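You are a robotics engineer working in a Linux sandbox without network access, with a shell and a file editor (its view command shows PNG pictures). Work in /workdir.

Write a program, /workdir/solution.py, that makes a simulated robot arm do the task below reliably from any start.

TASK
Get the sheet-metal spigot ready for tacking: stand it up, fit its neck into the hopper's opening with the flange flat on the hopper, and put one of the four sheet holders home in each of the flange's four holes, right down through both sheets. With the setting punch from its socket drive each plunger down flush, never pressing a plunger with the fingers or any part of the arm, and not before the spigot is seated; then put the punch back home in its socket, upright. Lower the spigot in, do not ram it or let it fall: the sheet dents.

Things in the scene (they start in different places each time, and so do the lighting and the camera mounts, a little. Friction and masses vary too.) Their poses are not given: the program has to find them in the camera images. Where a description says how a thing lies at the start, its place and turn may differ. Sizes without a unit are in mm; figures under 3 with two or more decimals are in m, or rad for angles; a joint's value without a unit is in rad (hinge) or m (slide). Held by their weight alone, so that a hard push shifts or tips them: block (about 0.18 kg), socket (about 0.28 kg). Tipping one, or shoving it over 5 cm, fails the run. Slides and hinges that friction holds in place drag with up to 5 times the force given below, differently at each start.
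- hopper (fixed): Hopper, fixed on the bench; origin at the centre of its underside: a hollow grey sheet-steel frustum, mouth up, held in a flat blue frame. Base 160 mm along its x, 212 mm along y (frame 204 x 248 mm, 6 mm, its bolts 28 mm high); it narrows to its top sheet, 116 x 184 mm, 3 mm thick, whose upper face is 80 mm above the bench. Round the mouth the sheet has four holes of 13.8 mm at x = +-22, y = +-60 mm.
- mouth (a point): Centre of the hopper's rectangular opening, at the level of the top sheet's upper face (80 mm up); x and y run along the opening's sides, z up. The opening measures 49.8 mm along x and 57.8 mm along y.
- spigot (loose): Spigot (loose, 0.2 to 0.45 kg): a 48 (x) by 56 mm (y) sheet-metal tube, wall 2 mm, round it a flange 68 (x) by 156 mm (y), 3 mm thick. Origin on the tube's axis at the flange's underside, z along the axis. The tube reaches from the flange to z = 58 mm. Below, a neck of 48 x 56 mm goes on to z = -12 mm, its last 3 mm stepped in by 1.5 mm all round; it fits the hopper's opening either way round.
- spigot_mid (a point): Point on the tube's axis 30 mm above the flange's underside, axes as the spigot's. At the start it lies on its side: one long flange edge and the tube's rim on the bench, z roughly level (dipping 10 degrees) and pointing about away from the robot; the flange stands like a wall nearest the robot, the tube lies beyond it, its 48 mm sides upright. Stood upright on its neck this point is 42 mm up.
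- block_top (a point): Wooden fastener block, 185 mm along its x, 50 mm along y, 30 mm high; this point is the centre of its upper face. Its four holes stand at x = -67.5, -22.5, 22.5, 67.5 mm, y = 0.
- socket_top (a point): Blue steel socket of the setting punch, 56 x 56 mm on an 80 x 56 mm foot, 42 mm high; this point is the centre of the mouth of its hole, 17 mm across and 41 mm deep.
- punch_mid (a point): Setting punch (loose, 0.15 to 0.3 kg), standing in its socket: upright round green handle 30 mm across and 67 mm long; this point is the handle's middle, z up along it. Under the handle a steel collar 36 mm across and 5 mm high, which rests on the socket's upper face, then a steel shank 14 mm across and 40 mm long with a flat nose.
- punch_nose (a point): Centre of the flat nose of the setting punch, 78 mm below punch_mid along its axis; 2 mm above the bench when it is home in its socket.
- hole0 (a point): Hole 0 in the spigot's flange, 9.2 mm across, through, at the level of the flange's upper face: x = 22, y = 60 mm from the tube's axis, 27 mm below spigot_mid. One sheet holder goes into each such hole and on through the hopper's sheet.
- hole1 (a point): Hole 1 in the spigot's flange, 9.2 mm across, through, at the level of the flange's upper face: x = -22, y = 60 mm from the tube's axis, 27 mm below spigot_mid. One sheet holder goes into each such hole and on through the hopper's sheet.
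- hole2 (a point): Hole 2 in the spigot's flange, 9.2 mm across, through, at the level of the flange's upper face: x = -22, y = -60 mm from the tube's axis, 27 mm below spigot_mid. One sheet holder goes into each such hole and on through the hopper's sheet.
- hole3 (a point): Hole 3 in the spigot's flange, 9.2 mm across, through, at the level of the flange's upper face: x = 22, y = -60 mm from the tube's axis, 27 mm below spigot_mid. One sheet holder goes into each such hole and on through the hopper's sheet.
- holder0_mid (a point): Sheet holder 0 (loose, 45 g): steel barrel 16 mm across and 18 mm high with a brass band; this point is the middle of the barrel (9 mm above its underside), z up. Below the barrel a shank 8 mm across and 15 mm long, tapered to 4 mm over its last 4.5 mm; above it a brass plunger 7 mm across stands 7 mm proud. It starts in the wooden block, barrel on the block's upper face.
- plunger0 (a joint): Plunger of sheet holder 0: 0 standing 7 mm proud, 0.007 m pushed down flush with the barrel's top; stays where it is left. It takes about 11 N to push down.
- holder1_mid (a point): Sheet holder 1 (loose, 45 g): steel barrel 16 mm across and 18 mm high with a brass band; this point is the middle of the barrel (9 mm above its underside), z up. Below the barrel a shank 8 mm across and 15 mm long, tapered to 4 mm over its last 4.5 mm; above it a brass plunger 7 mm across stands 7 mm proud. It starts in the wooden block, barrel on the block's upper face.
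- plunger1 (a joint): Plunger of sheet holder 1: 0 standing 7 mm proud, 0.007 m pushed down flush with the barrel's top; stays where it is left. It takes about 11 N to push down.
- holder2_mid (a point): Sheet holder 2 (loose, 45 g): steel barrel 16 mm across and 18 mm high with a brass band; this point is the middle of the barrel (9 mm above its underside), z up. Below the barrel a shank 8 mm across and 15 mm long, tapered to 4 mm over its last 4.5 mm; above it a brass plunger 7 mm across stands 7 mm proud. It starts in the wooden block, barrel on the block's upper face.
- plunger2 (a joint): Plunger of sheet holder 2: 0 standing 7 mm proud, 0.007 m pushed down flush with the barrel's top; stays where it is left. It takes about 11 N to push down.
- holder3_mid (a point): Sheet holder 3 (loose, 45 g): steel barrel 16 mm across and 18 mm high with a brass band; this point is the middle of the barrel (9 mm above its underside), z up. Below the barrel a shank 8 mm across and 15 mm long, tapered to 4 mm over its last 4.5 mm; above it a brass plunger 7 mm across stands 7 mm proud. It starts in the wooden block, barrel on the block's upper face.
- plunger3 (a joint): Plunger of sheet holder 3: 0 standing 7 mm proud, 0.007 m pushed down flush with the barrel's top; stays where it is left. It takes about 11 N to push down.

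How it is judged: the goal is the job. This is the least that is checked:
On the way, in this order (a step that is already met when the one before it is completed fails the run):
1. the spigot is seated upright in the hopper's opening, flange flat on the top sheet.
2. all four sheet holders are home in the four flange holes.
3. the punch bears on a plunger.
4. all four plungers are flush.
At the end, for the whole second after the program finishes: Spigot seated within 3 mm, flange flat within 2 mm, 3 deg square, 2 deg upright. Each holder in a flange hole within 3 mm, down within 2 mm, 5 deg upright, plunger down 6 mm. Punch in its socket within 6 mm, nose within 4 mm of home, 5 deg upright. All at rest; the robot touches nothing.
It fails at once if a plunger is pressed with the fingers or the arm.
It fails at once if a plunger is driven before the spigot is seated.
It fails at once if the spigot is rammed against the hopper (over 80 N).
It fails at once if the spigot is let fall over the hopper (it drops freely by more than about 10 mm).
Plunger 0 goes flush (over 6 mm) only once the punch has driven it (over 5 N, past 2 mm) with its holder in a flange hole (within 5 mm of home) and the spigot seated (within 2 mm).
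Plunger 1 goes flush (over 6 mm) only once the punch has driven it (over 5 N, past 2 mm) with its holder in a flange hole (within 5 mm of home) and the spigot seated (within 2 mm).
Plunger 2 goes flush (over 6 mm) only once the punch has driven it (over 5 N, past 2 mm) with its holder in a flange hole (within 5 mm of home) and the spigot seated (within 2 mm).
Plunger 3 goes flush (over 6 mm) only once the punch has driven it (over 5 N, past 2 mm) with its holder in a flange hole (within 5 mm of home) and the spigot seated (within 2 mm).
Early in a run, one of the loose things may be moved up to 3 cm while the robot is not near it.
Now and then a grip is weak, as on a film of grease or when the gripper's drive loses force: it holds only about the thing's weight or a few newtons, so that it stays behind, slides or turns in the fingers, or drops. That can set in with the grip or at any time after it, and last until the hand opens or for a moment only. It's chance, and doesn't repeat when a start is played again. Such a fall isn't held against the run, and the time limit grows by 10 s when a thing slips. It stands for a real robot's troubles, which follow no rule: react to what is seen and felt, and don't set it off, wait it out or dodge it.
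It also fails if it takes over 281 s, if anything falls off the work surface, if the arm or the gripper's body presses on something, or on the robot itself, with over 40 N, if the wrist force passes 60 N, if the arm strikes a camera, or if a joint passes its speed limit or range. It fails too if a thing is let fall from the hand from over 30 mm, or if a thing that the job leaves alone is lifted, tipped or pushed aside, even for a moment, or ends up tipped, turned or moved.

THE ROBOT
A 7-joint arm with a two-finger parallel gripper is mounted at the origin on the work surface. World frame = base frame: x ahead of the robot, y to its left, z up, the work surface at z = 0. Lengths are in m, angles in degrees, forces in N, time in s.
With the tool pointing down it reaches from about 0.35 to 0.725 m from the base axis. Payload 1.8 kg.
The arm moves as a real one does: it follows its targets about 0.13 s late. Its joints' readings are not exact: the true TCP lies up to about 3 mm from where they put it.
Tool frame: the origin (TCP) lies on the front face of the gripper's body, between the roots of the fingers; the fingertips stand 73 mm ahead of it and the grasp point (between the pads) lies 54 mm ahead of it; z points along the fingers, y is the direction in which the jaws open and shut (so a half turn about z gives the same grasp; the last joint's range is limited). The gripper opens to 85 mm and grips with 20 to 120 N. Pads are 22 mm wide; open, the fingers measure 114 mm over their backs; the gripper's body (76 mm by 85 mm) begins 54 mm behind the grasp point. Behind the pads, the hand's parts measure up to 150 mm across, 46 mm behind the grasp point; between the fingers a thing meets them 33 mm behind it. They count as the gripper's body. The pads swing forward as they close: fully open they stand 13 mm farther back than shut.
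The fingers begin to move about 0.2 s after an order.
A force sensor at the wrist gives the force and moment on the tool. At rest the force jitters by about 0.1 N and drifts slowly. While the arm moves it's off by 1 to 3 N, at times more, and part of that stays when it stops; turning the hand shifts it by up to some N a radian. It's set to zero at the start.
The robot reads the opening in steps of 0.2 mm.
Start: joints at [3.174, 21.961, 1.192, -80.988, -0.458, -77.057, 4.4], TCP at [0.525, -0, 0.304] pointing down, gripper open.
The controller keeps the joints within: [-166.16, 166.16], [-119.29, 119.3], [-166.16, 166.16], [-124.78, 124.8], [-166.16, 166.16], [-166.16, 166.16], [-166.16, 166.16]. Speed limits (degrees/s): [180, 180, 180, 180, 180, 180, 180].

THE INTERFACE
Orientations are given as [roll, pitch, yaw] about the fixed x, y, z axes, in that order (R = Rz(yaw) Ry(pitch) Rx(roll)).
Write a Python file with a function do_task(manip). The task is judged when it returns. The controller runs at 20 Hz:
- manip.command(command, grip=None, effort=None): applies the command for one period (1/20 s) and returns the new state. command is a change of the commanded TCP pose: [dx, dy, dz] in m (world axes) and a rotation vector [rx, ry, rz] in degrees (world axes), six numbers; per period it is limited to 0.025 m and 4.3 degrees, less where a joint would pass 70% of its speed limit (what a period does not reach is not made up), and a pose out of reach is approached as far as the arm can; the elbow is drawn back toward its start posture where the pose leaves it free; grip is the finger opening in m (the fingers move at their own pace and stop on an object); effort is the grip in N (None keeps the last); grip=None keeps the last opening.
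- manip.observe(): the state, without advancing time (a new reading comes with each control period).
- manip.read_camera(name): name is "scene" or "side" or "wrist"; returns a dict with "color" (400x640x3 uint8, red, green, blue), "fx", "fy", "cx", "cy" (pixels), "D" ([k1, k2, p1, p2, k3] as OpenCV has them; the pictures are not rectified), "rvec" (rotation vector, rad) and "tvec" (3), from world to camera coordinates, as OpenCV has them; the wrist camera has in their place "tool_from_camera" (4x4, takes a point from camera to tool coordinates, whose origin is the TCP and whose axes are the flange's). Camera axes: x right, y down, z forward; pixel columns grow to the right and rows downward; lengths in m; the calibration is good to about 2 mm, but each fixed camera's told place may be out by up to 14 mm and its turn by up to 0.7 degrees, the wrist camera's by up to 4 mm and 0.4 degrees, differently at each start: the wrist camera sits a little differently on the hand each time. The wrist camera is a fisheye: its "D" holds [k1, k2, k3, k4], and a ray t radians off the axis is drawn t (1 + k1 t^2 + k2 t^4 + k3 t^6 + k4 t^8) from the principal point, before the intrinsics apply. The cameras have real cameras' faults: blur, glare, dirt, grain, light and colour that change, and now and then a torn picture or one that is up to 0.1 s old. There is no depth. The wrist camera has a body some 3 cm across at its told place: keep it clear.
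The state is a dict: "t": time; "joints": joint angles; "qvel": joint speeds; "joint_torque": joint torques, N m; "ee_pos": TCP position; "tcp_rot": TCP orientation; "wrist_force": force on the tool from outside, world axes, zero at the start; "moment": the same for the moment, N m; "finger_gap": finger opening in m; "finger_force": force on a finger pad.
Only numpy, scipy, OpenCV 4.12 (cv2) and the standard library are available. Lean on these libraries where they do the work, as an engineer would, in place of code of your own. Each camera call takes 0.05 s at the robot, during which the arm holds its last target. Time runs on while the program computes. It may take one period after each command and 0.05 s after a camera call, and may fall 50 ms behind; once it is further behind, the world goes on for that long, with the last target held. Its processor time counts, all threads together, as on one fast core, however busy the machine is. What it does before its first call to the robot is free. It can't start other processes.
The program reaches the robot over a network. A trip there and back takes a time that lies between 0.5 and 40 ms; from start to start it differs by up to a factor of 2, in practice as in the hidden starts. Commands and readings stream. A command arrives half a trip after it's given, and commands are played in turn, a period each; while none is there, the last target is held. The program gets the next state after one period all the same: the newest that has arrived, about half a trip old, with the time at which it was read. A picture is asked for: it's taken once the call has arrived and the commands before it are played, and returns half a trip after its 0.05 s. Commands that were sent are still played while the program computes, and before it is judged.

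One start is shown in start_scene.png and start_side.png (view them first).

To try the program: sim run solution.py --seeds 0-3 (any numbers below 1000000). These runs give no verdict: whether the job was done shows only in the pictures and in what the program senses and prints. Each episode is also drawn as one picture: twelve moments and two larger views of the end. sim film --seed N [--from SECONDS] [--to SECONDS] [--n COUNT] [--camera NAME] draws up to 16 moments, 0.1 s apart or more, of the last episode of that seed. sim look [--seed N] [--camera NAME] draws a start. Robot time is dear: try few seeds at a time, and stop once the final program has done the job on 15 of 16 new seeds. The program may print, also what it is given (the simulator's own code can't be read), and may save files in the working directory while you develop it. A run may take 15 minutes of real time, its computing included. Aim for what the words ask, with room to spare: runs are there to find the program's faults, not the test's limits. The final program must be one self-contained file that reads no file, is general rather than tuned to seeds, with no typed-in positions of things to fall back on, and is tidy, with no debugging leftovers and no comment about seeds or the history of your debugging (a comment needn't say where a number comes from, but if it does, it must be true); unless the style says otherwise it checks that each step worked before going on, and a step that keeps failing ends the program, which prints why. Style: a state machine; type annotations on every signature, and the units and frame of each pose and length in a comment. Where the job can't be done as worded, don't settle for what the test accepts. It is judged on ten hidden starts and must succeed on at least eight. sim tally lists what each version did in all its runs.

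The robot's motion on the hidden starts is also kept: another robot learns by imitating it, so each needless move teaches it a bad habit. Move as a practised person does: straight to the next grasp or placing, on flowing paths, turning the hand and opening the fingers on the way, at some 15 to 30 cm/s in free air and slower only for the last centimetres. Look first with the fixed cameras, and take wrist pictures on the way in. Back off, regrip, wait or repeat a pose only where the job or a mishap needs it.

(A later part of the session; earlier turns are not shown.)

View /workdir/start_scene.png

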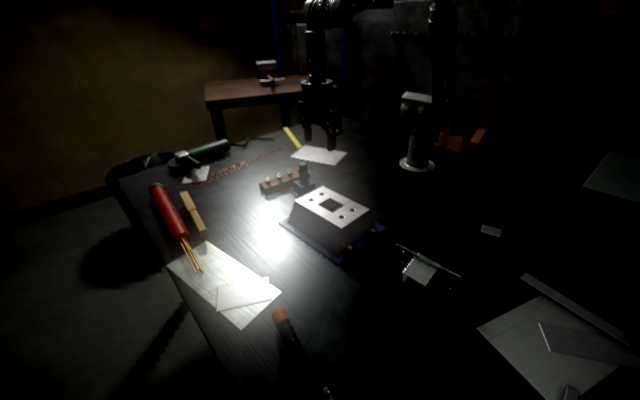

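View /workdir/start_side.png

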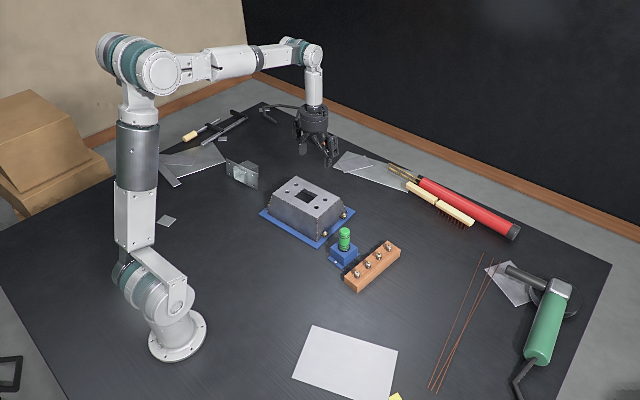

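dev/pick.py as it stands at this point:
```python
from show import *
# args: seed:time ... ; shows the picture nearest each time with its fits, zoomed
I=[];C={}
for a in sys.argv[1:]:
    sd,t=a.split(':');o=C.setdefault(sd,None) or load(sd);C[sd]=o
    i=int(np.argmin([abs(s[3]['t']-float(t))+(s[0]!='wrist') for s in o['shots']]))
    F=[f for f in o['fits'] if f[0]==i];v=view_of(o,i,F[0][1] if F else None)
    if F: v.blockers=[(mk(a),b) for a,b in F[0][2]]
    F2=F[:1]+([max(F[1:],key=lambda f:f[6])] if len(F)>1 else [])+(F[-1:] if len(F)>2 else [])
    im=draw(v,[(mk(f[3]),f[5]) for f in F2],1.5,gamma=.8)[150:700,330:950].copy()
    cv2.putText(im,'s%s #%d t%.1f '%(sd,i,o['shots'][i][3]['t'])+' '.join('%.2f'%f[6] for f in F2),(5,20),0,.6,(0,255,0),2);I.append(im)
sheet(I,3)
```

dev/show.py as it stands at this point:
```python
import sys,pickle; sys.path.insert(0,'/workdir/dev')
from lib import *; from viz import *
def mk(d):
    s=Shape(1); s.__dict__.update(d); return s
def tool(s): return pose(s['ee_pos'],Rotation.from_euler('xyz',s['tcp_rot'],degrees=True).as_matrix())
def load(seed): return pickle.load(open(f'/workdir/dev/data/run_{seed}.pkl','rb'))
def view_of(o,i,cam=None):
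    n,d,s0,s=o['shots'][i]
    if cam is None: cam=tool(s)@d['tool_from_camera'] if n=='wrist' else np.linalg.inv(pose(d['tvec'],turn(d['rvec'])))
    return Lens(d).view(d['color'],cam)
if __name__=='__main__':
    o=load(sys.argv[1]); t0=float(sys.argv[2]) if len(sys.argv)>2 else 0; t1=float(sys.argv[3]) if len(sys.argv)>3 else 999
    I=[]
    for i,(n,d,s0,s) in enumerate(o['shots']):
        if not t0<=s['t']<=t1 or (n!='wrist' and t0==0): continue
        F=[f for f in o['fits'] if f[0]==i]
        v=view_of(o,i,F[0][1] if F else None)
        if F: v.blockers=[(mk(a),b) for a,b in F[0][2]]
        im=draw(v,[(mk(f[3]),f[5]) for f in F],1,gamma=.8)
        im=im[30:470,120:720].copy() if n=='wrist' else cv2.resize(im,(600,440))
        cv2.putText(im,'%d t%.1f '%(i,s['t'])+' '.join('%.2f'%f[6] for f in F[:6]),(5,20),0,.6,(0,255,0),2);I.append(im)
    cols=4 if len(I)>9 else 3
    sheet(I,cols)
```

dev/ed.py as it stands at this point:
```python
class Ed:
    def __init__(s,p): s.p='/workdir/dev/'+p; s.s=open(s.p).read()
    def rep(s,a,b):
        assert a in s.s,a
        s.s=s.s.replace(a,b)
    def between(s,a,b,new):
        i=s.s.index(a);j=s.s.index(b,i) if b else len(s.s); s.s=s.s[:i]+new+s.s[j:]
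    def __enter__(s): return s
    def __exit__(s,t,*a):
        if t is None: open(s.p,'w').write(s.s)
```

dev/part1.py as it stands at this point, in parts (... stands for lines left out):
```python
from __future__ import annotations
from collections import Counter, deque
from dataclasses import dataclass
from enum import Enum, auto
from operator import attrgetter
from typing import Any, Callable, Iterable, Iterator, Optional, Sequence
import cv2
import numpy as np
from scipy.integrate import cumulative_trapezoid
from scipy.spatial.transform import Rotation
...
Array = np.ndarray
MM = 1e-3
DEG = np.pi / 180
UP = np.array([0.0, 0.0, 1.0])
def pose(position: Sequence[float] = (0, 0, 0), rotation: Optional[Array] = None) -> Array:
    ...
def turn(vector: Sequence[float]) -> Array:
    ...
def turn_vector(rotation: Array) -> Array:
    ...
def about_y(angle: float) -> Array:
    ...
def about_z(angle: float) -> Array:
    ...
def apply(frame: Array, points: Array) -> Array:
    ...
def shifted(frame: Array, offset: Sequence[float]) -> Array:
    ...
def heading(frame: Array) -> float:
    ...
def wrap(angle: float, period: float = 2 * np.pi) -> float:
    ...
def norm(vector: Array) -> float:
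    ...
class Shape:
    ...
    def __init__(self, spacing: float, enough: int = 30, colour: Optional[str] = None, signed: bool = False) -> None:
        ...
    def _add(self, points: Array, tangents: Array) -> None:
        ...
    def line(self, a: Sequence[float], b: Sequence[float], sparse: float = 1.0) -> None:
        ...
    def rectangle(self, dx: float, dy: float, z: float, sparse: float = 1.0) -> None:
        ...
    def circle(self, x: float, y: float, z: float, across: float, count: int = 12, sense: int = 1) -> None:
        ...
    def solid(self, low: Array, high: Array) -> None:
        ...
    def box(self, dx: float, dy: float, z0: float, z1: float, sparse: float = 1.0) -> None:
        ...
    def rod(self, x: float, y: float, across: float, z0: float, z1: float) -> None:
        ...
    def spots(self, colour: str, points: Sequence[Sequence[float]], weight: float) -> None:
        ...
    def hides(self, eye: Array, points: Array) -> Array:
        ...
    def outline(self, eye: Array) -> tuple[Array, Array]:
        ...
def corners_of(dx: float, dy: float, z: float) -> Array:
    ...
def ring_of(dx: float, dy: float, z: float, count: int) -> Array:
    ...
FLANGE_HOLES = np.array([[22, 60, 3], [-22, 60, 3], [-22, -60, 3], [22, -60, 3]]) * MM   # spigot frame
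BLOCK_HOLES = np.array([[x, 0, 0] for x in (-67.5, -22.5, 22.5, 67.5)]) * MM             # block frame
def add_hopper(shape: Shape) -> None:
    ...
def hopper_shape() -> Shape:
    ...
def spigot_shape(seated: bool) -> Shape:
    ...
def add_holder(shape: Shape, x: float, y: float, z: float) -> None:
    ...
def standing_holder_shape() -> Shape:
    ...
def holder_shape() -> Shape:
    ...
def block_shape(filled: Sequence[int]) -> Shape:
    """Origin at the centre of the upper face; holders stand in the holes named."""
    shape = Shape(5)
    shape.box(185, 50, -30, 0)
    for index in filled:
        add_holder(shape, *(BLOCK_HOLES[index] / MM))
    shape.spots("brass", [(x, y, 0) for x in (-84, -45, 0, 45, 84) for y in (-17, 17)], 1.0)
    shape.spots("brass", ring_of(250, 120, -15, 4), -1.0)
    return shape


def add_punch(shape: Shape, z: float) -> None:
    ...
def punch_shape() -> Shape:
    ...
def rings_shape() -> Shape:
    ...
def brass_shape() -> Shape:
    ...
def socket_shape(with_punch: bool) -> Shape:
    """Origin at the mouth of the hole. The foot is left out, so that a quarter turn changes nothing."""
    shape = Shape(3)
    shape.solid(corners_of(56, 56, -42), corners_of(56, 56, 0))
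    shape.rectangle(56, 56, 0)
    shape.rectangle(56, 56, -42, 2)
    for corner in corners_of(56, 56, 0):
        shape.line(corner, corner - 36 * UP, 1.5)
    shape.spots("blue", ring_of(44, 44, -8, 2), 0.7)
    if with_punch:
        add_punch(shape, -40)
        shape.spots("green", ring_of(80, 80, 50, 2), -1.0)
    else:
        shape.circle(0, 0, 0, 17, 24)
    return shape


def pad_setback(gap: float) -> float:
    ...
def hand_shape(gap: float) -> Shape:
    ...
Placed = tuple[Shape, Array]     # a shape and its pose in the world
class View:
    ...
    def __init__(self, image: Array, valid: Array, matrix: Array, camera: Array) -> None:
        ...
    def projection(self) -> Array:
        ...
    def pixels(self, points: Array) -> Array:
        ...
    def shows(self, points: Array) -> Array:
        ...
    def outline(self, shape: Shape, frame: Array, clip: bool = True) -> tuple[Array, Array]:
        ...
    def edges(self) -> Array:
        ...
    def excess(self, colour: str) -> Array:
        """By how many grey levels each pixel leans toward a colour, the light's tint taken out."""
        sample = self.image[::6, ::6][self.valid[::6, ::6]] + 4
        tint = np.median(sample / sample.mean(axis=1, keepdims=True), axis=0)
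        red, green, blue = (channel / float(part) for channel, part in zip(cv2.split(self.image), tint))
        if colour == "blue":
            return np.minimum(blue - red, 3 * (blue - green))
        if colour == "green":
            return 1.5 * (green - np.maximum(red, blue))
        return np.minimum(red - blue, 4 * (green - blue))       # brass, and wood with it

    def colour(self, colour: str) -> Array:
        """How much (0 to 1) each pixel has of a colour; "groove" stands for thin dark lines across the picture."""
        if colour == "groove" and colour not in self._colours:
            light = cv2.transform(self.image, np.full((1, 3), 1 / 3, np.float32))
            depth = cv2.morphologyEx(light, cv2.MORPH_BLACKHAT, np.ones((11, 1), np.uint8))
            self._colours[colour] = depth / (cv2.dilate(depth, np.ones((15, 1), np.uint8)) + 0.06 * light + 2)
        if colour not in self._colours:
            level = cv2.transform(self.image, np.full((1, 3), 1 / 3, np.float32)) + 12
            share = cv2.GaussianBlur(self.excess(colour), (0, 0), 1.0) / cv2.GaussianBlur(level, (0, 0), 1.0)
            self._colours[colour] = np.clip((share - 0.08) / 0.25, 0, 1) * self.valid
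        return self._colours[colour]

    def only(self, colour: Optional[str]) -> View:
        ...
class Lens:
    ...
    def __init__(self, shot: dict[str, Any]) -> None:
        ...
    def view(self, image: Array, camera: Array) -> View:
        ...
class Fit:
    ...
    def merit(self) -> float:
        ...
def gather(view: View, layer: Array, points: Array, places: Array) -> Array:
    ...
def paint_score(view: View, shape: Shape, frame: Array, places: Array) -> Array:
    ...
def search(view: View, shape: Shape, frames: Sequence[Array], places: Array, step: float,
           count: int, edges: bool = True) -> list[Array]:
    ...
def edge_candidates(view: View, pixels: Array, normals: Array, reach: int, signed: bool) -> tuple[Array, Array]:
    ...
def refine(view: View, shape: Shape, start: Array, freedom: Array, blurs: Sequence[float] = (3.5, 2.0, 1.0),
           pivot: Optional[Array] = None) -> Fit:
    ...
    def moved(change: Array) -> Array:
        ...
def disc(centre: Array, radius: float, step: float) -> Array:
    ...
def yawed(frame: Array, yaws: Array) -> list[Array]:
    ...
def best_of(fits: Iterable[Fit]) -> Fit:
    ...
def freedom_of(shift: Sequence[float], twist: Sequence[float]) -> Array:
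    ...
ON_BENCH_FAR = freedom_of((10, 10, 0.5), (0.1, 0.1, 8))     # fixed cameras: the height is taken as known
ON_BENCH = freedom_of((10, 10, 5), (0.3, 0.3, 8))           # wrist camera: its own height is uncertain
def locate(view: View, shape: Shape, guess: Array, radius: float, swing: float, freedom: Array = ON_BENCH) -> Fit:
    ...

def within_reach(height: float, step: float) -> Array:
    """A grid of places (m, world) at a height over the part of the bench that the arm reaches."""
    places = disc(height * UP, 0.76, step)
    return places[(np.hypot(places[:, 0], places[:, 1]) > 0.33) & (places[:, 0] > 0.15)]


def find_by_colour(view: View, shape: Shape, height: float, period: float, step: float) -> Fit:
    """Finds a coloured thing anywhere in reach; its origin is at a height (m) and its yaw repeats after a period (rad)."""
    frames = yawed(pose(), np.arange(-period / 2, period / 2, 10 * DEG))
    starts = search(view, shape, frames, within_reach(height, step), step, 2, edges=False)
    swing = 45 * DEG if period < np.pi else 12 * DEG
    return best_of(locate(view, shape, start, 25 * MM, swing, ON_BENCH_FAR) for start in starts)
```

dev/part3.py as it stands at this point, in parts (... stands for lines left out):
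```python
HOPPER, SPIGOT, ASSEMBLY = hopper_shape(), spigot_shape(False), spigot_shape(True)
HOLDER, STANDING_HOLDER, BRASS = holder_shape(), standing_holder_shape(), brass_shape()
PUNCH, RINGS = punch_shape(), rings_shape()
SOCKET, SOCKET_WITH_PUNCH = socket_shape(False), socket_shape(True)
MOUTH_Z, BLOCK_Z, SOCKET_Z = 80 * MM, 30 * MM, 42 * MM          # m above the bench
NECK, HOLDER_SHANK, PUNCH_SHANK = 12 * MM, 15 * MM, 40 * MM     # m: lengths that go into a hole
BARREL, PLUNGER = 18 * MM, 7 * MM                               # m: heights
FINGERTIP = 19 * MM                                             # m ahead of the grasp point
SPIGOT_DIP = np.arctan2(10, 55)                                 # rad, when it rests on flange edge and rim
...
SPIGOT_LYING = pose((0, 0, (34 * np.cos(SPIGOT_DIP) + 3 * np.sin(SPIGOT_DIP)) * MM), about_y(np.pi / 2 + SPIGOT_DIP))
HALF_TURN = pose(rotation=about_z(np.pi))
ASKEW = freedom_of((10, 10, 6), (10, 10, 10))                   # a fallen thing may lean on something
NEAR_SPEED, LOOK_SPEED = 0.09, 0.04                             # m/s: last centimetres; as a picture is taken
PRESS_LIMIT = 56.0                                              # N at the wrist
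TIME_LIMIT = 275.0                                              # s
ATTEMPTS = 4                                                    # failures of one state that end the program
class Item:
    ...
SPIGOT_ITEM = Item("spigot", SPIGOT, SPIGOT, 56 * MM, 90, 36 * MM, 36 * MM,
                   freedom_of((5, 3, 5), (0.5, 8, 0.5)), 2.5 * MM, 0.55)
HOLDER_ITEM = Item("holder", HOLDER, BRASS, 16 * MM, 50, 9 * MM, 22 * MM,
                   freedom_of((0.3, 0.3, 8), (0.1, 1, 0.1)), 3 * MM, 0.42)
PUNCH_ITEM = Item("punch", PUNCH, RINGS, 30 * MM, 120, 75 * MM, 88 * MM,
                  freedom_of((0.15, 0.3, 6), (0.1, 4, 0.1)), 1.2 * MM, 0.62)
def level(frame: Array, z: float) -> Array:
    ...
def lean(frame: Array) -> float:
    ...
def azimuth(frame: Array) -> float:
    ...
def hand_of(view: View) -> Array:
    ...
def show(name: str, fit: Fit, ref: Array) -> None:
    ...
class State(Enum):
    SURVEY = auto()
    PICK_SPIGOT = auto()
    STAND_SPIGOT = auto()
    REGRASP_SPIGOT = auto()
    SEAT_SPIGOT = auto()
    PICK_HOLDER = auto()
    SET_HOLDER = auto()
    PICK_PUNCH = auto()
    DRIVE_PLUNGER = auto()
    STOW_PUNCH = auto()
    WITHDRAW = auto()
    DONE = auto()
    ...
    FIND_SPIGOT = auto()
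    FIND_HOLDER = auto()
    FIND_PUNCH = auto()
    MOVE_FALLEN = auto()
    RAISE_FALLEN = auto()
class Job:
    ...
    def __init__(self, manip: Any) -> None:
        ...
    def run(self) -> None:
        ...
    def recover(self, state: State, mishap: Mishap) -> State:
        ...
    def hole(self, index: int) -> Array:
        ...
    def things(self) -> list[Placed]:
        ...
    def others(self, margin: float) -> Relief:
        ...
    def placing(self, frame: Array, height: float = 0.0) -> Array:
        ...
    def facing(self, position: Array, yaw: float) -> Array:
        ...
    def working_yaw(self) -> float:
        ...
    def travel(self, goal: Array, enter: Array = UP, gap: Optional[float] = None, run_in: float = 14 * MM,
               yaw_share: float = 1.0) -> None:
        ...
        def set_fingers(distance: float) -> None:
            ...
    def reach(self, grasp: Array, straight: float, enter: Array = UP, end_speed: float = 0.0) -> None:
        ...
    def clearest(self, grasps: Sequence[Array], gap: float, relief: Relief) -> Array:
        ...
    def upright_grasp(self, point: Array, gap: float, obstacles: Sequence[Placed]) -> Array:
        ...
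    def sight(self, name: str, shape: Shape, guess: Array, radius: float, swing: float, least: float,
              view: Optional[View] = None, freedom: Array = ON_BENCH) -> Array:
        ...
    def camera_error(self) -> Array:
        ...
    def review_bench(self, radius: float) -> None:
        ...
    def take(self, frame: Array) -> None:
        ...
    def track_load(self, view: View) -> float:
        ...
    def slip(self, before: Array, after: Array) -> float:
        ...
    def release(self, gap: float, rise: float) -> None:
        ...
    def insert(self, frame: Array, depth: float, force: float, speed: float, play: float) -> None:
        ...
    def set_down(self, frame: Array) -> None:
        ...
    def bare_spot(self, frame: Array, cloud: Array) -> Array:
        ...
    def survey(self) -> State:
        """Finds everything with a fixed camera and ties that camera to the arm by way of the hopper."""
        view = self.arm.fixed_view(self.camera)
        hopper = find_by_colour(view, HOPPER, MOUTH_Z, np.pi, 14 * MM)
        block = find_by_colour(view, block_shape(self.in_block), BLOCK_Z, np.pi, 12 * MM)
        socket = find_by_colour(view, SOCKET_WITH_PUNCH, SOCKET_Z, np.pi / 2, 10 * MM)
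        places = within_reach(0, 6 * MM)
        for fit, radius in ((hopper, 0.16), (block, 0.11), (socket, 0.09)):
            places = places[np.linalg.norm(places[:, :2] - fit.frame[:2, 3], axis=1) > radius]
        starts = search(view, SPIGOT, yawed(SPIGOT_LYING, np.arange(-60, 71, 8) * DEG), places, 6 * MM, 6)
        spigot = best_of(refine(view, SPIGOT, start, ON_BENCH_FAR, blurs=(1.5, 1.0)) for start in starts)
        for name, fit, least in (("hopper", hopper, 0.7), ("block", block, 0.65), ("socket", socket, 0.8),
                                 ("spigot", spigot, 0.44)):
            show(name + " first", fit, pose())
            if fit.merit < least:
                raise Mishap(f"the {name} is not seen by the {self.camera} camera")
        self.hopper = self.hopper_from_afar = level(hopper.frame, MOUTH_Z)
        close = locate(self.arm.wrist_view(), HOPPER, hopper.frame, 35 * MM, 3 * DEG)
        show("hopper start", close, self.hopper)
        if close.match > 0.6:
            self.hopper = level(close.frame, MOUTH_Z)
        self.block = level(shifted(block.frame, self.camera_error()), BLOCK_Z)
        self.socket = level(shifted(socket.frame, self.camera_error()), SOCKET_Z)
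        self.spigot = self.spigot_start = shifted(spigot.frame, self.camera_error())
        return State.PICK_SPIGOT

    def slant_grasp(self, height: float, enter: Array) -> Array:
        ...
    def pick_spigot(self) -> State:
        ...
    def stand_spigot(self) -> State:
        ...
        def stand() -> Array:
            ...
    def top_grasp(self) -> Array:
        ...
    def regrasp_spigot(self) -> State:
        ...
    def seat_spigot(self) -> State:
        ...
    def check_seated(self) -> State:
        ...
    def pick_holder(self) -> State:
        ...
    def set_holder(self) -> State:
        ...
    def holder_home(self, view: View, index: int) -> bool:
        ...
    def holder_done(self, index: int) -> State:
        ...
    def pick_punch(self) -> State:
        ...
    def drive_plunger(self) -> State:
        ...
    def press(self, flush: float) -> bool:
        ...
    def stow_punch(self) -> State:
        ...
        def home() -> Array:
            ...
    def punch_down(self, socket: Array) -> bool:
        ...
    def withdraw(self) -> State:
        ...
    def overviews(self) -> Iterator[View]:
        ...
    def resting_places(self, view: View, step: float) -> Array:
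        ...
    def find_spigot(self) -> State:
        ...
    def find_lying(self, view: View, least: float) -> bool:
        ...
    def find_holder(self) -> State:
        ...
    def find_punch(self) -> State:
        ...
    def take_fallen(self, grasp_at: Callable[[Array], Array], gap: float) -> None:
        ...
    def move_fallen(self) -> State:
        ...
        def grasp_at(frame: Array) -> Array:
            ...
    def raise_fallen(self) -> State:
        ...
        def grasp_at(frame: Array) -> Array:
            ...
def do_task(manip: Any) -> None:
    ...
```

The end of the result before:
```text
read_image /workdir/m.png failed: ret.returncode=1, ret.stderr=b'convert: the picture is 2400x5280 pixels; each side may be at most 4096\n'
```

```bash
cd /workdir/dev; python3 pick.py 0:15 0:18.1 0:19.3 0:22 0:23 0:24.6 0:27.5 0:32.5 0:34.6; cp ../m.png ../m1.png;  python3 pick.py 0:46 0:55.5 0:56 0:58 0:61 0:66.7 0:84.5 0:88.5 0:86
```

View /workdir/m1.png

View /workdir/m.png

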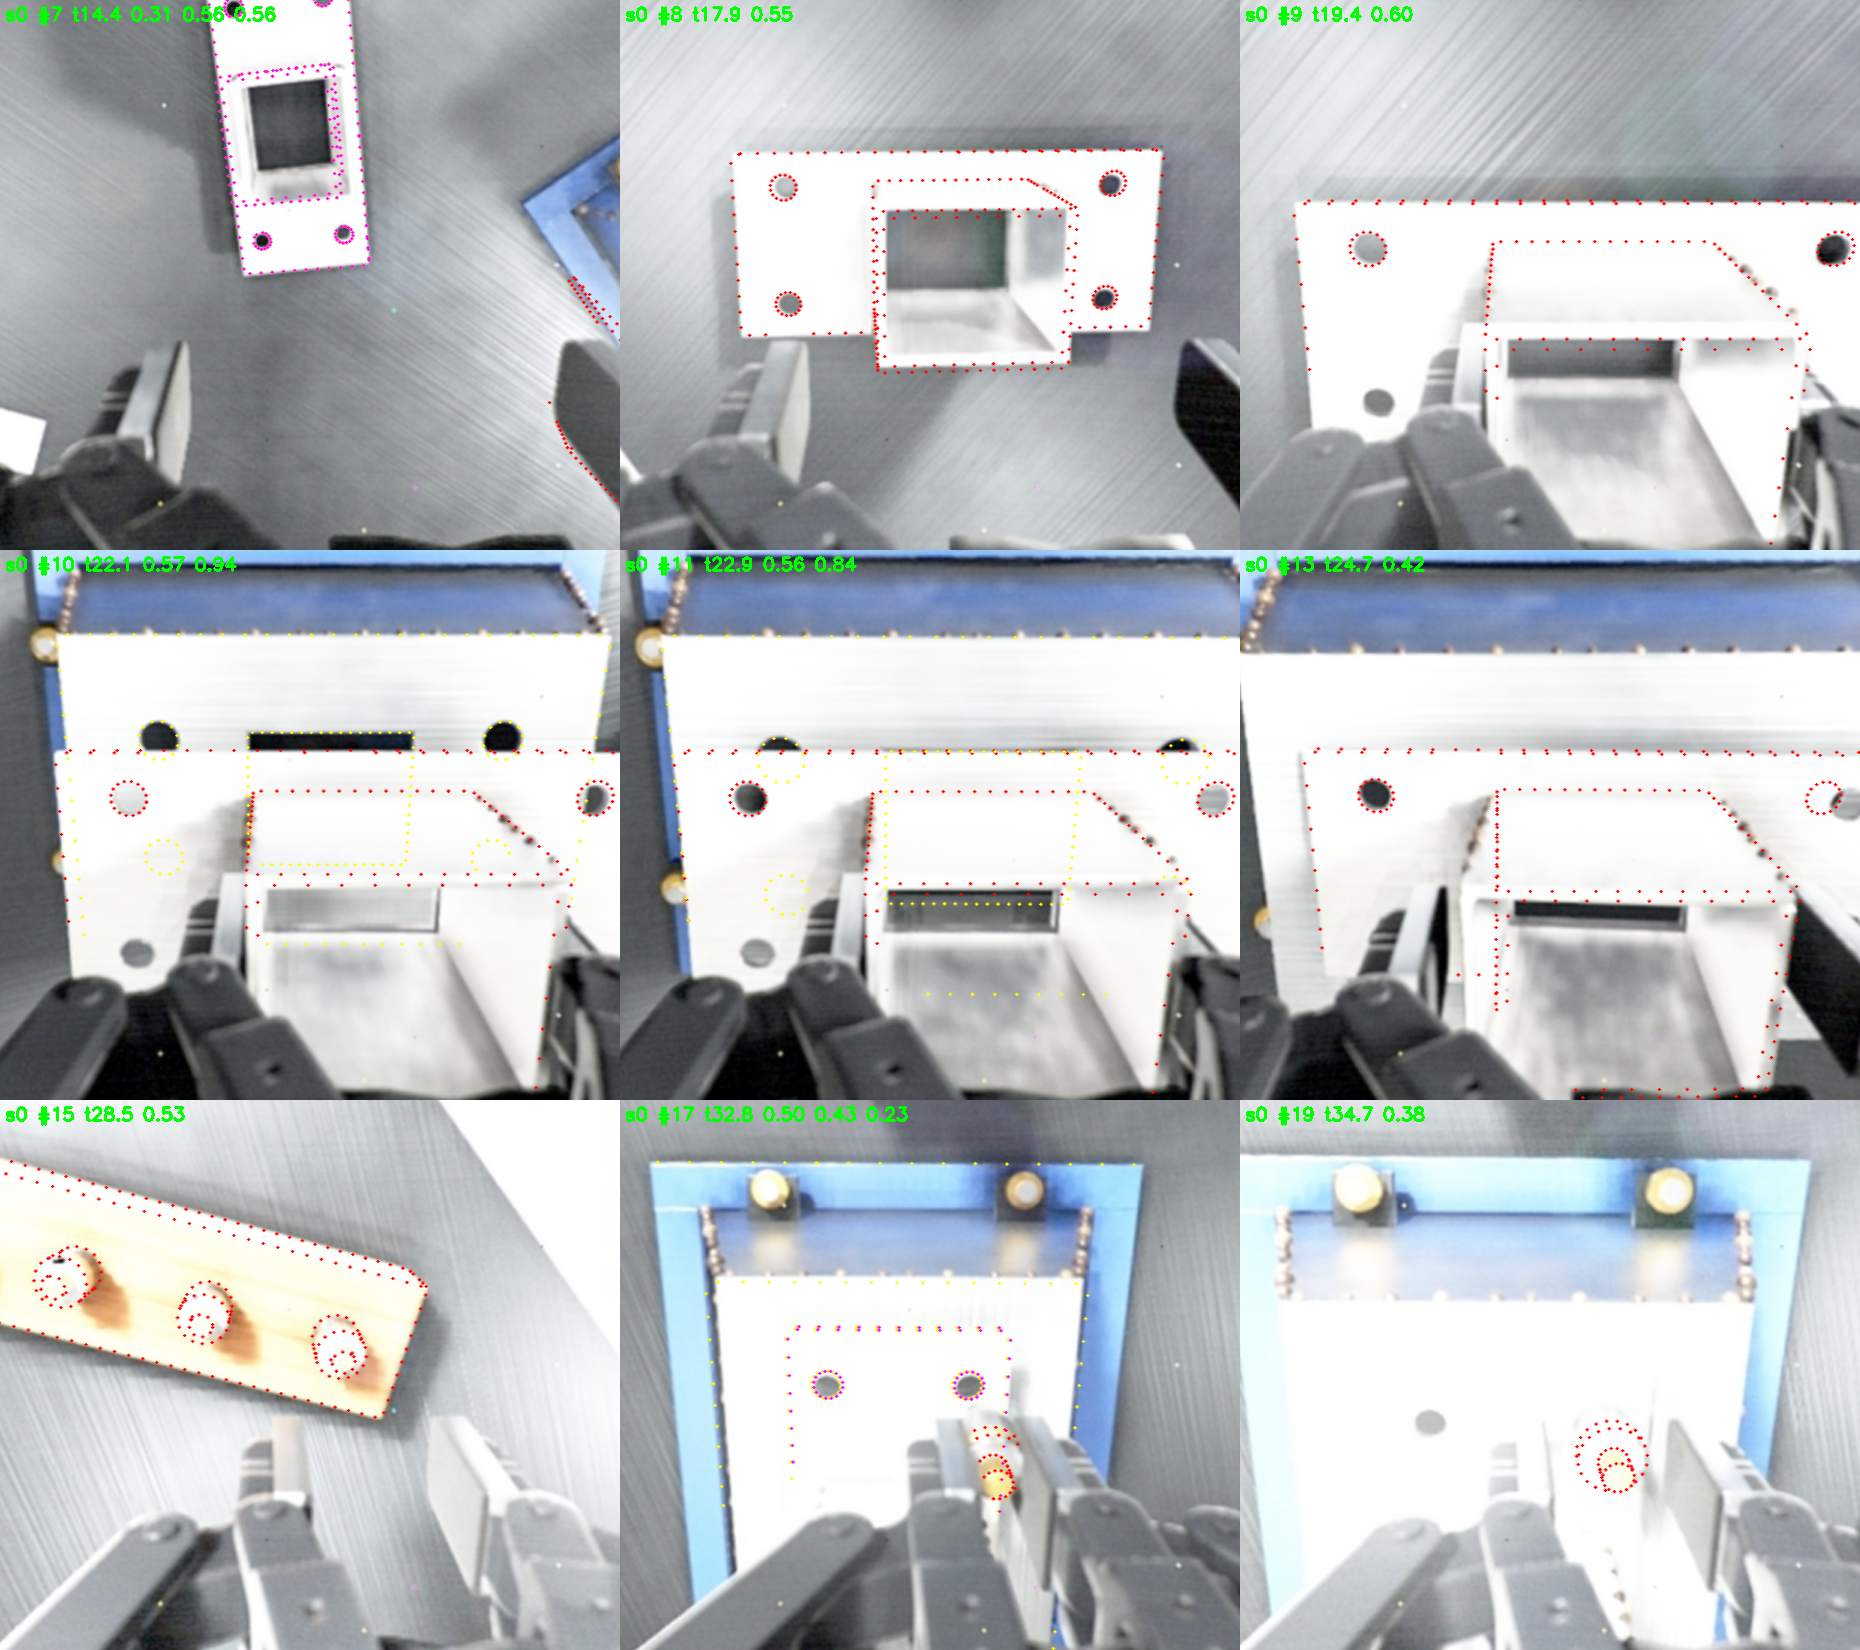

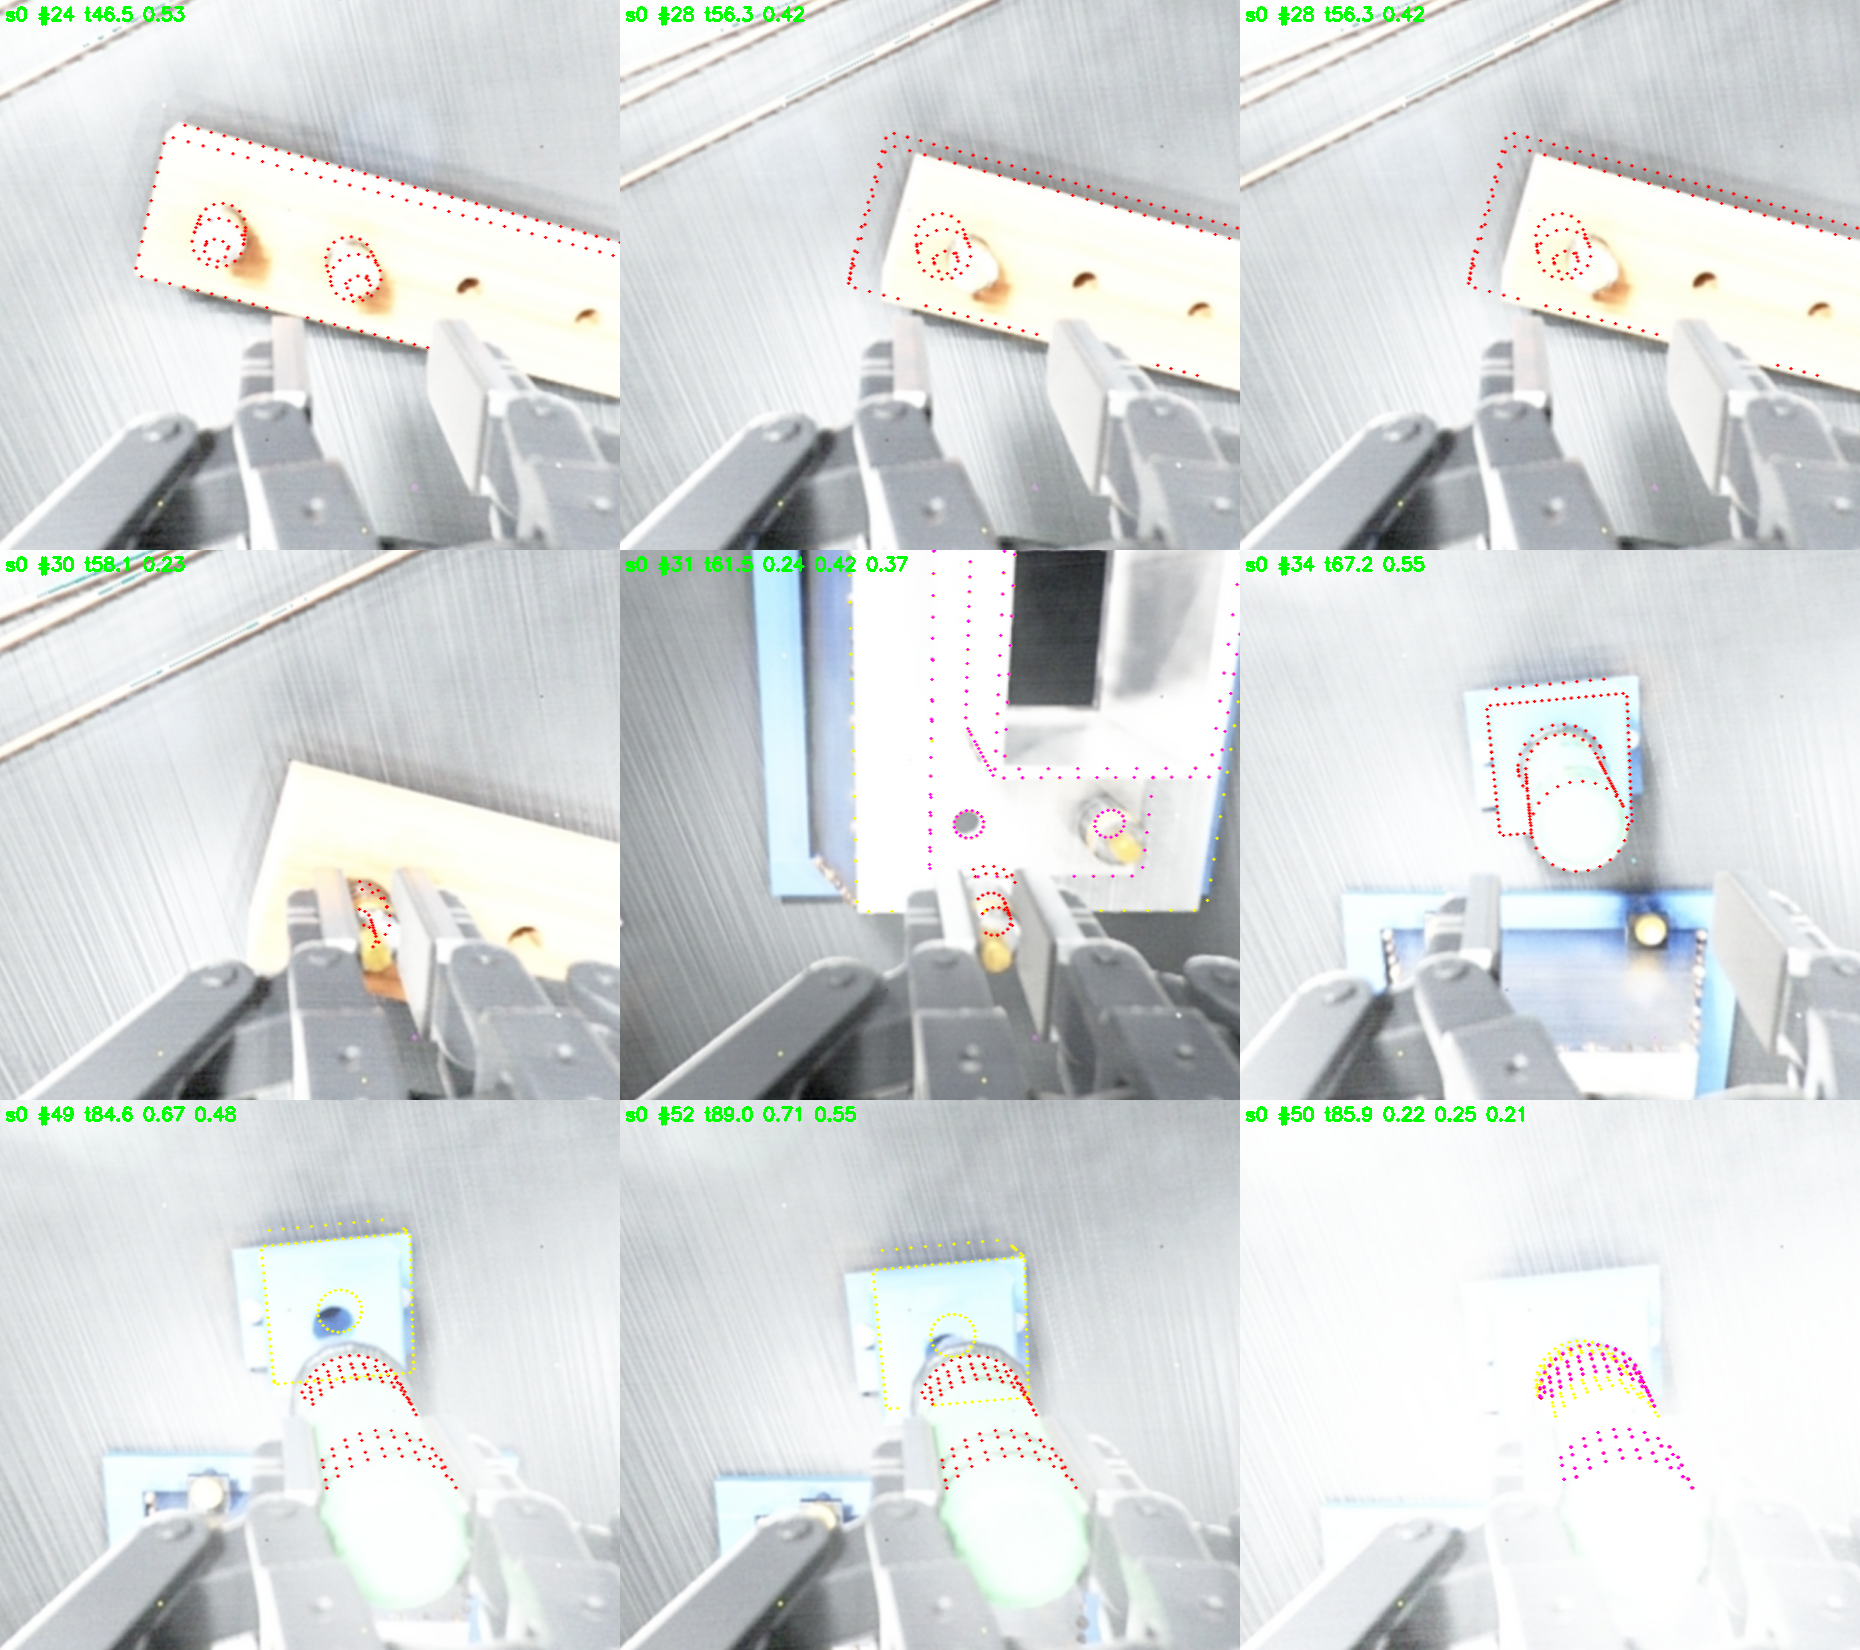

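```bash
cd /workdir/dev; cp data/run_0.pkl data/run_0a.pkl; cp data/run_9.pkl data/run_9a.pkl; cat > t10.py <<'E'
from show import *
I=[]
o=load('9a')
for i,s in enumerate(o['shots']):
    print(i,s[0],'%.1f'%s[3]['t'],[(len(f[3]['points']),round(f[6],2)) for f in o['fits'] if f[0]==i])
def crop(o,i,k,size=260):
    F=[f for f in o['fits'] if f[0]==i];v=view_of(o,i,F[0][1]);c=v.pixels(F[k][5][:3,3][None])[0]
    im=(255*(np.clip(v.image,0,255)/255)**.8).astype(np.uint8)[...,::-1]
    return cv2.resize(cv2.getRectSubPix(np.ascontiguousarray(im),(size,size),tuple(map(float,c))),(620,620),interpolation=cv2.INTER_CUBIC)
sheet([crop(o,32,0,200),crop(o,38,-1,200),crop(o,26,0,360)],3)
E
python3 t10.py | tail -22; cd ..; sim film --seed 0 --from 22 --to 40 --n 12 --camera side | tail -1
```

View /workdir/m.png

```text
17 wrist 30.1 [(332, 0.61)]
18 wrist 31.4 [(72, 0.45)]
19 wrist 33.9 [(72, 0.52), (480, 0.64)]
20 wrist 35.3 [(72, 0.52)]
21 wrist 35.7 [(72, 0.55)]
22 wrist 38.1 [(292, 0.61)]
23 wrist 39.4 [(72, 0.41)]
24 wrist 42.1 [(72, 0.42), (480, 0.69)]
25 wrist 43.5 [(72, 0.38)]
26 wrist 43.8 [(72, 0.5)]
27 wrist 46.5 [(252, 0.63)]
28 wrist 47.8 [(72, 0.37)]
29 wrist 50.5 [(72, 0.46), (480, 0.58)]
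30 wrist 51.9 [(72, 0.46)]
31 wrist 52.3 [(72, 0.48)]
32 wrist 54.4 [(180, 0.55)]
33 wrist 55.8 [(72, 0.56)]
34 wrist 57.5 [(72, 0.55)]
35 wrist 59.9 [(72, 0.56)]
36 wrist 62.6 [(72, 0.52)]
37 wrist 64.8 [(72, 0.52)]
38 wrist 68.2 [(72, 0.5), (132, 0.65)]
picture: /workdir/pics/part_0_0.png
```

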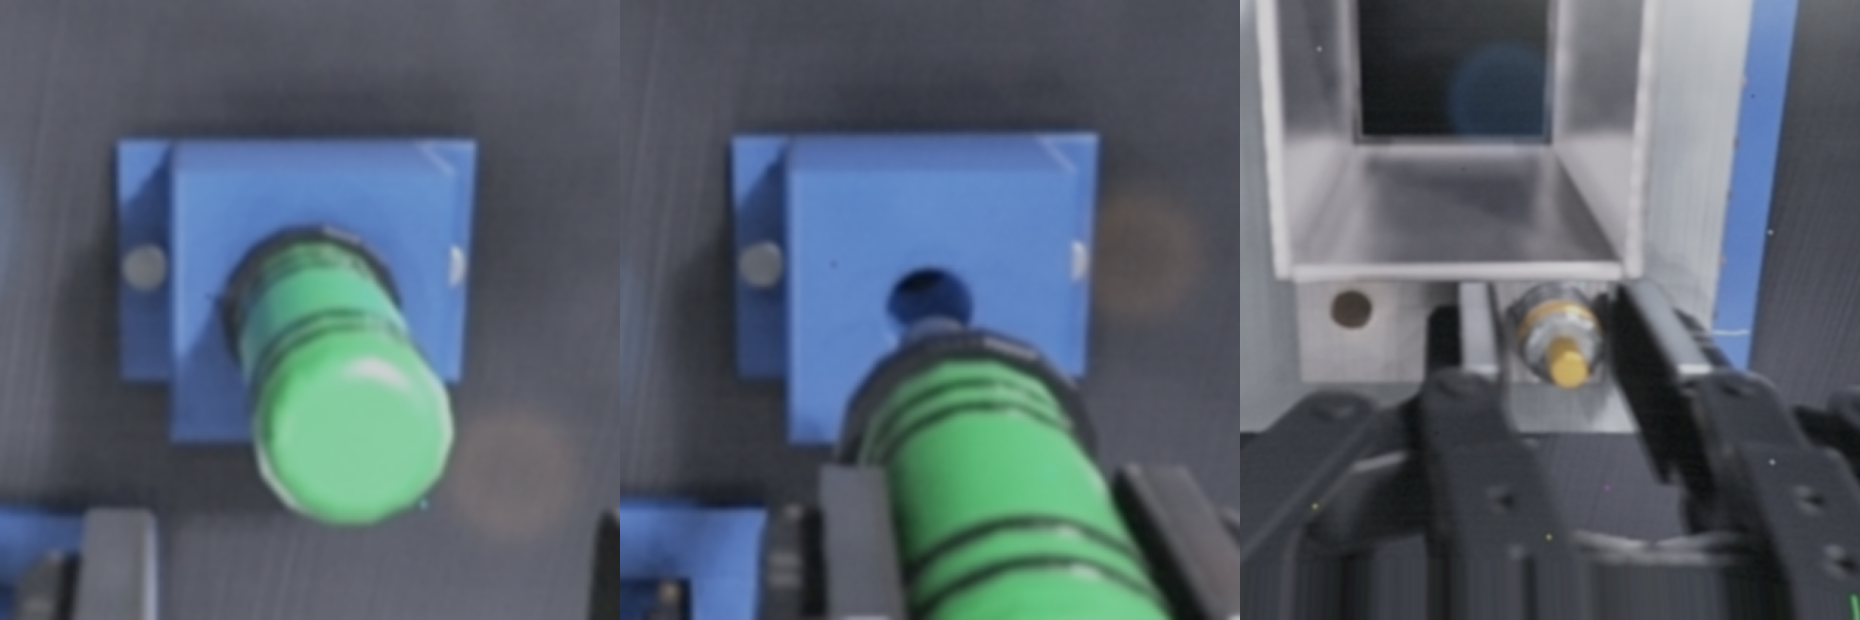

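```bash
cd /workdir/dev && python3 - <<'E'
from ed import Ed
with Ed('part1.py') as e:
    e.between('''    """Origin at the mouth of the hole. The foot is left out''','''    shape.spots("blue", ring_of(44''','''    """Origin at the mouth of the hole, x along the foot."""
    shape = Shape(3)
    shape.solid(corners_of(56, 56, -42), corners_of(56, 56, 0))
    shape.solid(corners_of(80, 56, -42), corners_of(80, 56, -36))
    shape.rectangle(56, 56, 0, 1.3)
    shape.rectangle(80, 56, -37.5, 1.5)
    for corner in corners_of(56, 56, 0):
        shape.line(corner, corner - 36 * UP, 2.5)
    for x in (-34, 34):
        shape.circle(x, 0, -34, 9, 8)
''')
    e.rep("shape.circle(0, 0, 0, 17, 24)","shape.circle(0, 0, 0, 17, 32)")
    e.rep('''    for index in filled:
        add_holder(shape, *(BLOCK_HOLES[index] / MM))
''','''    for index, hole in enumerate(BLOCK_HOLES / MM):
        if index in filled:
            add_holder(shape, *hole)
        else:
            shape.circle(*hole, 9, 14)
''')
    e.rep('''        red, green, blue = (channel / float(part) for channel, part in zip(cv2.split(self.image), tint))
        if colour == "blue":
            return np.minimum(blue - red, 3 * (blue - green))
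''','''        # A channel that is burnt out shows no tint, and may be brighter than it seems.
        red, green, blue = (channel / (1 + float(part - 1) * np.clip((255 - channel) / 40, 0, 1))
                            for channel, part in zip(cv2.split(self.image), tint))
        if colour == "blue":
            return np.minimum(blue - red, 3 * (blue - green + 3 * np.maximum(blue - 248, 0)))
''')
    e.rep('''            share = cv2.GaussianBlur(self.excess(colour), (0, 0), 1.0) / cv2.GaussianBlur(level, (0, 0), 1.0)''',
'''            room = cv2.GaussianBlur(np.minimum(level, 60 + 3 * (267 - level)), (0, 0), 1.0)     # colours pale near white
            share = cv2.GaussianBlur(self.excess(colour), (0, 0), 1.0) / room''')
    e.between("def find_by_colour(",None,'''def find_by_colour(view: View, shape: Shape, height: float, swing: float, step: float) -> Fit:
    """Finds a coloured thing anywhere in reach; its origin is at a height (m), its colours tell its yaw to a swing (rad)."""
    frames = yawed(pose(), np.arange(-90, 90, 10) * DEG)
    starts = search(view, shape, frames, within_reach(height, step), step, 2, edges=False)
    return best_of(locate(view, shape, start, 25 * MM, swing, ON_BENCH_FAR) for start in starts)
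''')
with Ed('part3.py') as e:
    e.rep("HOPPER, MOUTH_Z, np.pi, 14","HOPPER, MOUTH_Z, 12 * DEG, 14")
    e.rep("BLOCK_Z, np.pi, 12","BLOCK_Z, 12 * DEG, 12")
    e.rep("SOCKET_Z, np.pi / 2, 10","SOCKET_Z, 90 * DEG, 10")
E
cat part1.py part2.py part3.py > lib.py; head -20 t1.py; cat > t11.py <<'E'
from show import *
import time
np.set_printoptions(suppress=True,precision=1,linewidth=170)
for sd in range(20):
    o=pickle.load(open(f'data/start_{sd}.pkl','rb'))
    d=o['side'] if 'side' in o else o['shots']['side']
    if isinstance(d,list): d=d[0]
    view=Lens(d).view(d['color'],np.linalg.inv(pose(d['tvec'],turn(d['rvec']))));t=time.time()
    hopper = find_by_colour(view, HOPPER, MOUTH_Z, 12*DEG, 14 * MM)
    block = find_by_colour(view, block_shape([0,1,2,3]), BLOCK_Z, 12*DEG, 12 * MM)
    socket = find_by_colour(view, SOCKET_WITH_PUNCH, SOCKET_Z, 90*DEG, 10 * MM)
    alt=locate(view,SOCKET_WITH_PUNCH,socket.frame@pose(rotation=about_z(np.pi/2)),.004,0,ON_BENCH_FAR)
    places = within_reach(0, 6 * MM)
    for fit, radius in ((hopper, 0.16), (block, 0.11), (socket, 0.09)):
        places = places[np.linalg.norm(places[:, :2] - fit.frame[:2, 3], axis=1) > radius]
    starts = search(view, SPIGOT, yawed(SPIGOT_LYING, np.arange(-60, 71, 8) * DEG), places, 6 * MM, 6)
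    fs=[refine(view, SPIGOT, start, ON_BENCH_FAR, blurs=(1.5, 1.0)) for start in starts];spigot=best_of(fs)
    far=[f.match for f in fs if norm((f.frame-spigot.frame)[:3,3])>.04]
    print(sd,' | '.join('%4.0f %4.0f %4.0f m%.2f p%.2f'%(*f.frame[:2,3]/MM,wrap(heading(f.frame),np.pi)/DEG,f.match,f.paint) for f in (hopper,block,socket,spigot)),'alt %.2f far %.2f'%(alt.match,max(far+[0])),'%.2fs'%(time.time()-t))
E
python3 t11.py
```

```text
import sys,pickle,time; sys.path.insert(0,'/workdir/dev')
from part1 import *; from viz import *
np.set_printoptions(precision=3,suppress=True,linewidth=170)
H,S,B,K=hopper_shape(),spigot_shape(),block_shape(range(4)),socket_shape(True)
I=[]
for i in range(20):
    d=pickle.load(open(f'dev/data/start_{i}.pkl','rb'))['side']
    t=time.process_time()
    v=Lens(d).view(d['color'],np.linalg.inv(pose(d['tvec'],turn(d['rvec']))))
    h=find_by_colour(v,H,.08,np.pi,.014);b=find_by_colour(v,B,.03,np.pi,.012);k=find_by_colour(v,K,.042,np.pi/2,.01)
    t1=time.process_time()
    pl=within_reach(SPIGOT_LYING[2,3],.006)
    for f,r in ((h,.17),(b,.11),(k,.1)): pl=pl[np.linalg.norm(pl[:,:2]-f.frame[:2,3],axis=1)>r]
    st=search(v,S,[about_z(y)@SPIGOT_LYING[:3,:3] for y in np.arange(-60,71,8)*DEG],pl,.006,8)
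    fs=[refine(v,S,s,ON_BENCH_FAR,blurs=(1.5,1)) for s in st]
    s=max(fs,key=lambda f:f.merit)
    print(i,'%.2f %.2f'%(t1-t,time.process_time()-t1),*['| %s %4.0f m%.2f p%.2f'%(f.frame[:2,3],heading(f.frame)/DEG,f.match,f.paint) for f in (h,b,k,s)],np.array([f.match for f in fs]).round(2))
    I.append(draw(v,[(H,h.frame),(B,b.frame),(K,k.frame),(S,s.frame)],2)[260:660,380:940])
sheet(I,4)
0  548   62  -17 m0.91 p0.81 |  424 -389  -32 m0.56 p1.00 |  488 -128  -13 m0.63 p1.52 |  416  342    7 m0.65 p0.00 alt 0.52 far 0.43 0.61s
1  651    4   15 m0.84 p0.77 |  477 -204  -11 m0.58 p1.00 |  587 -342   -0 m0.71 p1.52 |  519  306  -17 m0.63 p0.00 alt 0.64 far 0.37 0.57s
2  631  -18  -14 m0.91 p0.81 |  469 -420  -37 m0.57 p0.98 |  578 -221    4 m0.73 p1.52 |  501  412  -13 m0.53 p0.00 alt 0.60 far 0.38 0.58s
3  462   52    3 m0.94 p0.85 |  507 -277   22 m0.67 p1.00 |  444 -156   15 m0.72 p1.52 |  466  322    2 m0.64 p0.00 alt 0.61 far 0.44 0.57s
4  683   84  -14 m0.69 p0.91 |  500 -307  -21 m0.55 p1.00 |  600 -238   -6 m0.68 p1.52 |  512  219  -24 m0.55 p0.00 alt 0.60 far 0.36 0.62s
5  708   -9   -7 m0.83 p0.87 |  459 -444    5 m0.71 p0.70 |  612 -235   12 m0.71 p0.95 |  495  244  -35 m0.58 p0.00 alt 0.60 far 0.42 0.57s
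6  670  -46   -4 m0.86 p0.86 |  413 -366   -8 m0.65 p1.00 |  620 -264    9 m0.65 p1.41 |  409  363    6 m0.57 p0.00 alt 0.58 far 0.42 0.56s
7  592   26   -9 m0.93 p0.85 |  569 -157  -15 m0.55 p0.89 |  519 -329    1 m0.74 p1.23 |  525  335   25 m0.62 p0.00 alt 0.62 far 0.41 0.56s
8  552    1   10 m0.95 p0.77 |  459 -375  -17 m0.62 p1.00 |  488 -245   -3 m0.72 p1.44 |  439  266    8 m0.71 p0.00 alt 0.60 far 0.48 0.53s
9  627   57   10 m0.87 p0.81 |  413 -300   -3 m0.59 p1.00 |  527 -149    8 m0.69 p1.52 |  478  406    1 m0.61 p0.00 alt 0.62 far 0.42 0.56s
10  610    2  -12 m0.93 p0.87 |  508 -212   -0 m0.58 p1.00 |  530 -307   15 m0.71 p1.57 |  518  271   -8 m0.64 p0.00 alt 0.63 far 0.44 0.58s
11  452  -85  -16 m0.91 p0.65 |  552 -307    3 m0.57 p0.98 |  429 -423   10 m0.73 p1.52 |  533  387  -22 m0.56 p0.00 alt 0.62 far 0.43 0.57s
12  605   39  -10 m0.94 p0.83 |  524 -160   11 m0.67 p0.99 |  550 -322    0 m0.74 p1.52 |  527  351  -11 m0.63 p0.00 alt 0.65 far 0.42 0.55s
13  503   35   -8 m0.96 p0.86 |  594 -204   27 m0.64 p1.00 |  406 -317   -4 m0.68 p1.51 |  405  379  -15 m0.57 p0.00 alt 0.60 far 0.41 0.55s
14  490  -85   13 m0.96 p0.81 |  560 -278   -1 m0.66 p1.00 |  426 -400    2 m0.72 p1.52 |  378  216   20 m0.79 p0.00 alt 0.65 far 0.48 0.57s
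15  571  -64  -16 m0.94 p0.89 |  543 -250  -19 m0.69 p1.00 |  506 -400   13 m0.81 p1.49 |  428  374  -16 m0.58 p0.00 alt 0.65 far 0.39 0.51s
16  566 -121   -5 m0.94 p0.86 |  549 -343   15 m0.68 p1.00 |  491 -445   17 m0.80 p1.49 |  359  311   32 m0.76 p0.00 alt 0.61 far 0.49 0.52s
17  530 -104   -4 m0.94 p0.80 |  416 -286  -23 m0.62 p1.00 |  435 -404  -16 m0.58 p1.50 |  436  197   13 m0.61 p0.00 alt 0.51 far 0.38 0.52s
18  509  -89  -14 m0.96 p0.88 |  467 -322    3 m0.61 p0.87 |  479 -426  -17 m0.76 p1.32 |  534  384   -9 m0.59 p0.00 alt 0.63 far 0.39 0.53s
19  486  -83  -15 m0.96 p0.87 |  527 -321   -9 m0.57 p1.00 |  434 -438    4 m0.73 p1.53 |  526  324    1 m0.65 p0.00 alt 0.65 far 0.43 0.52s
```

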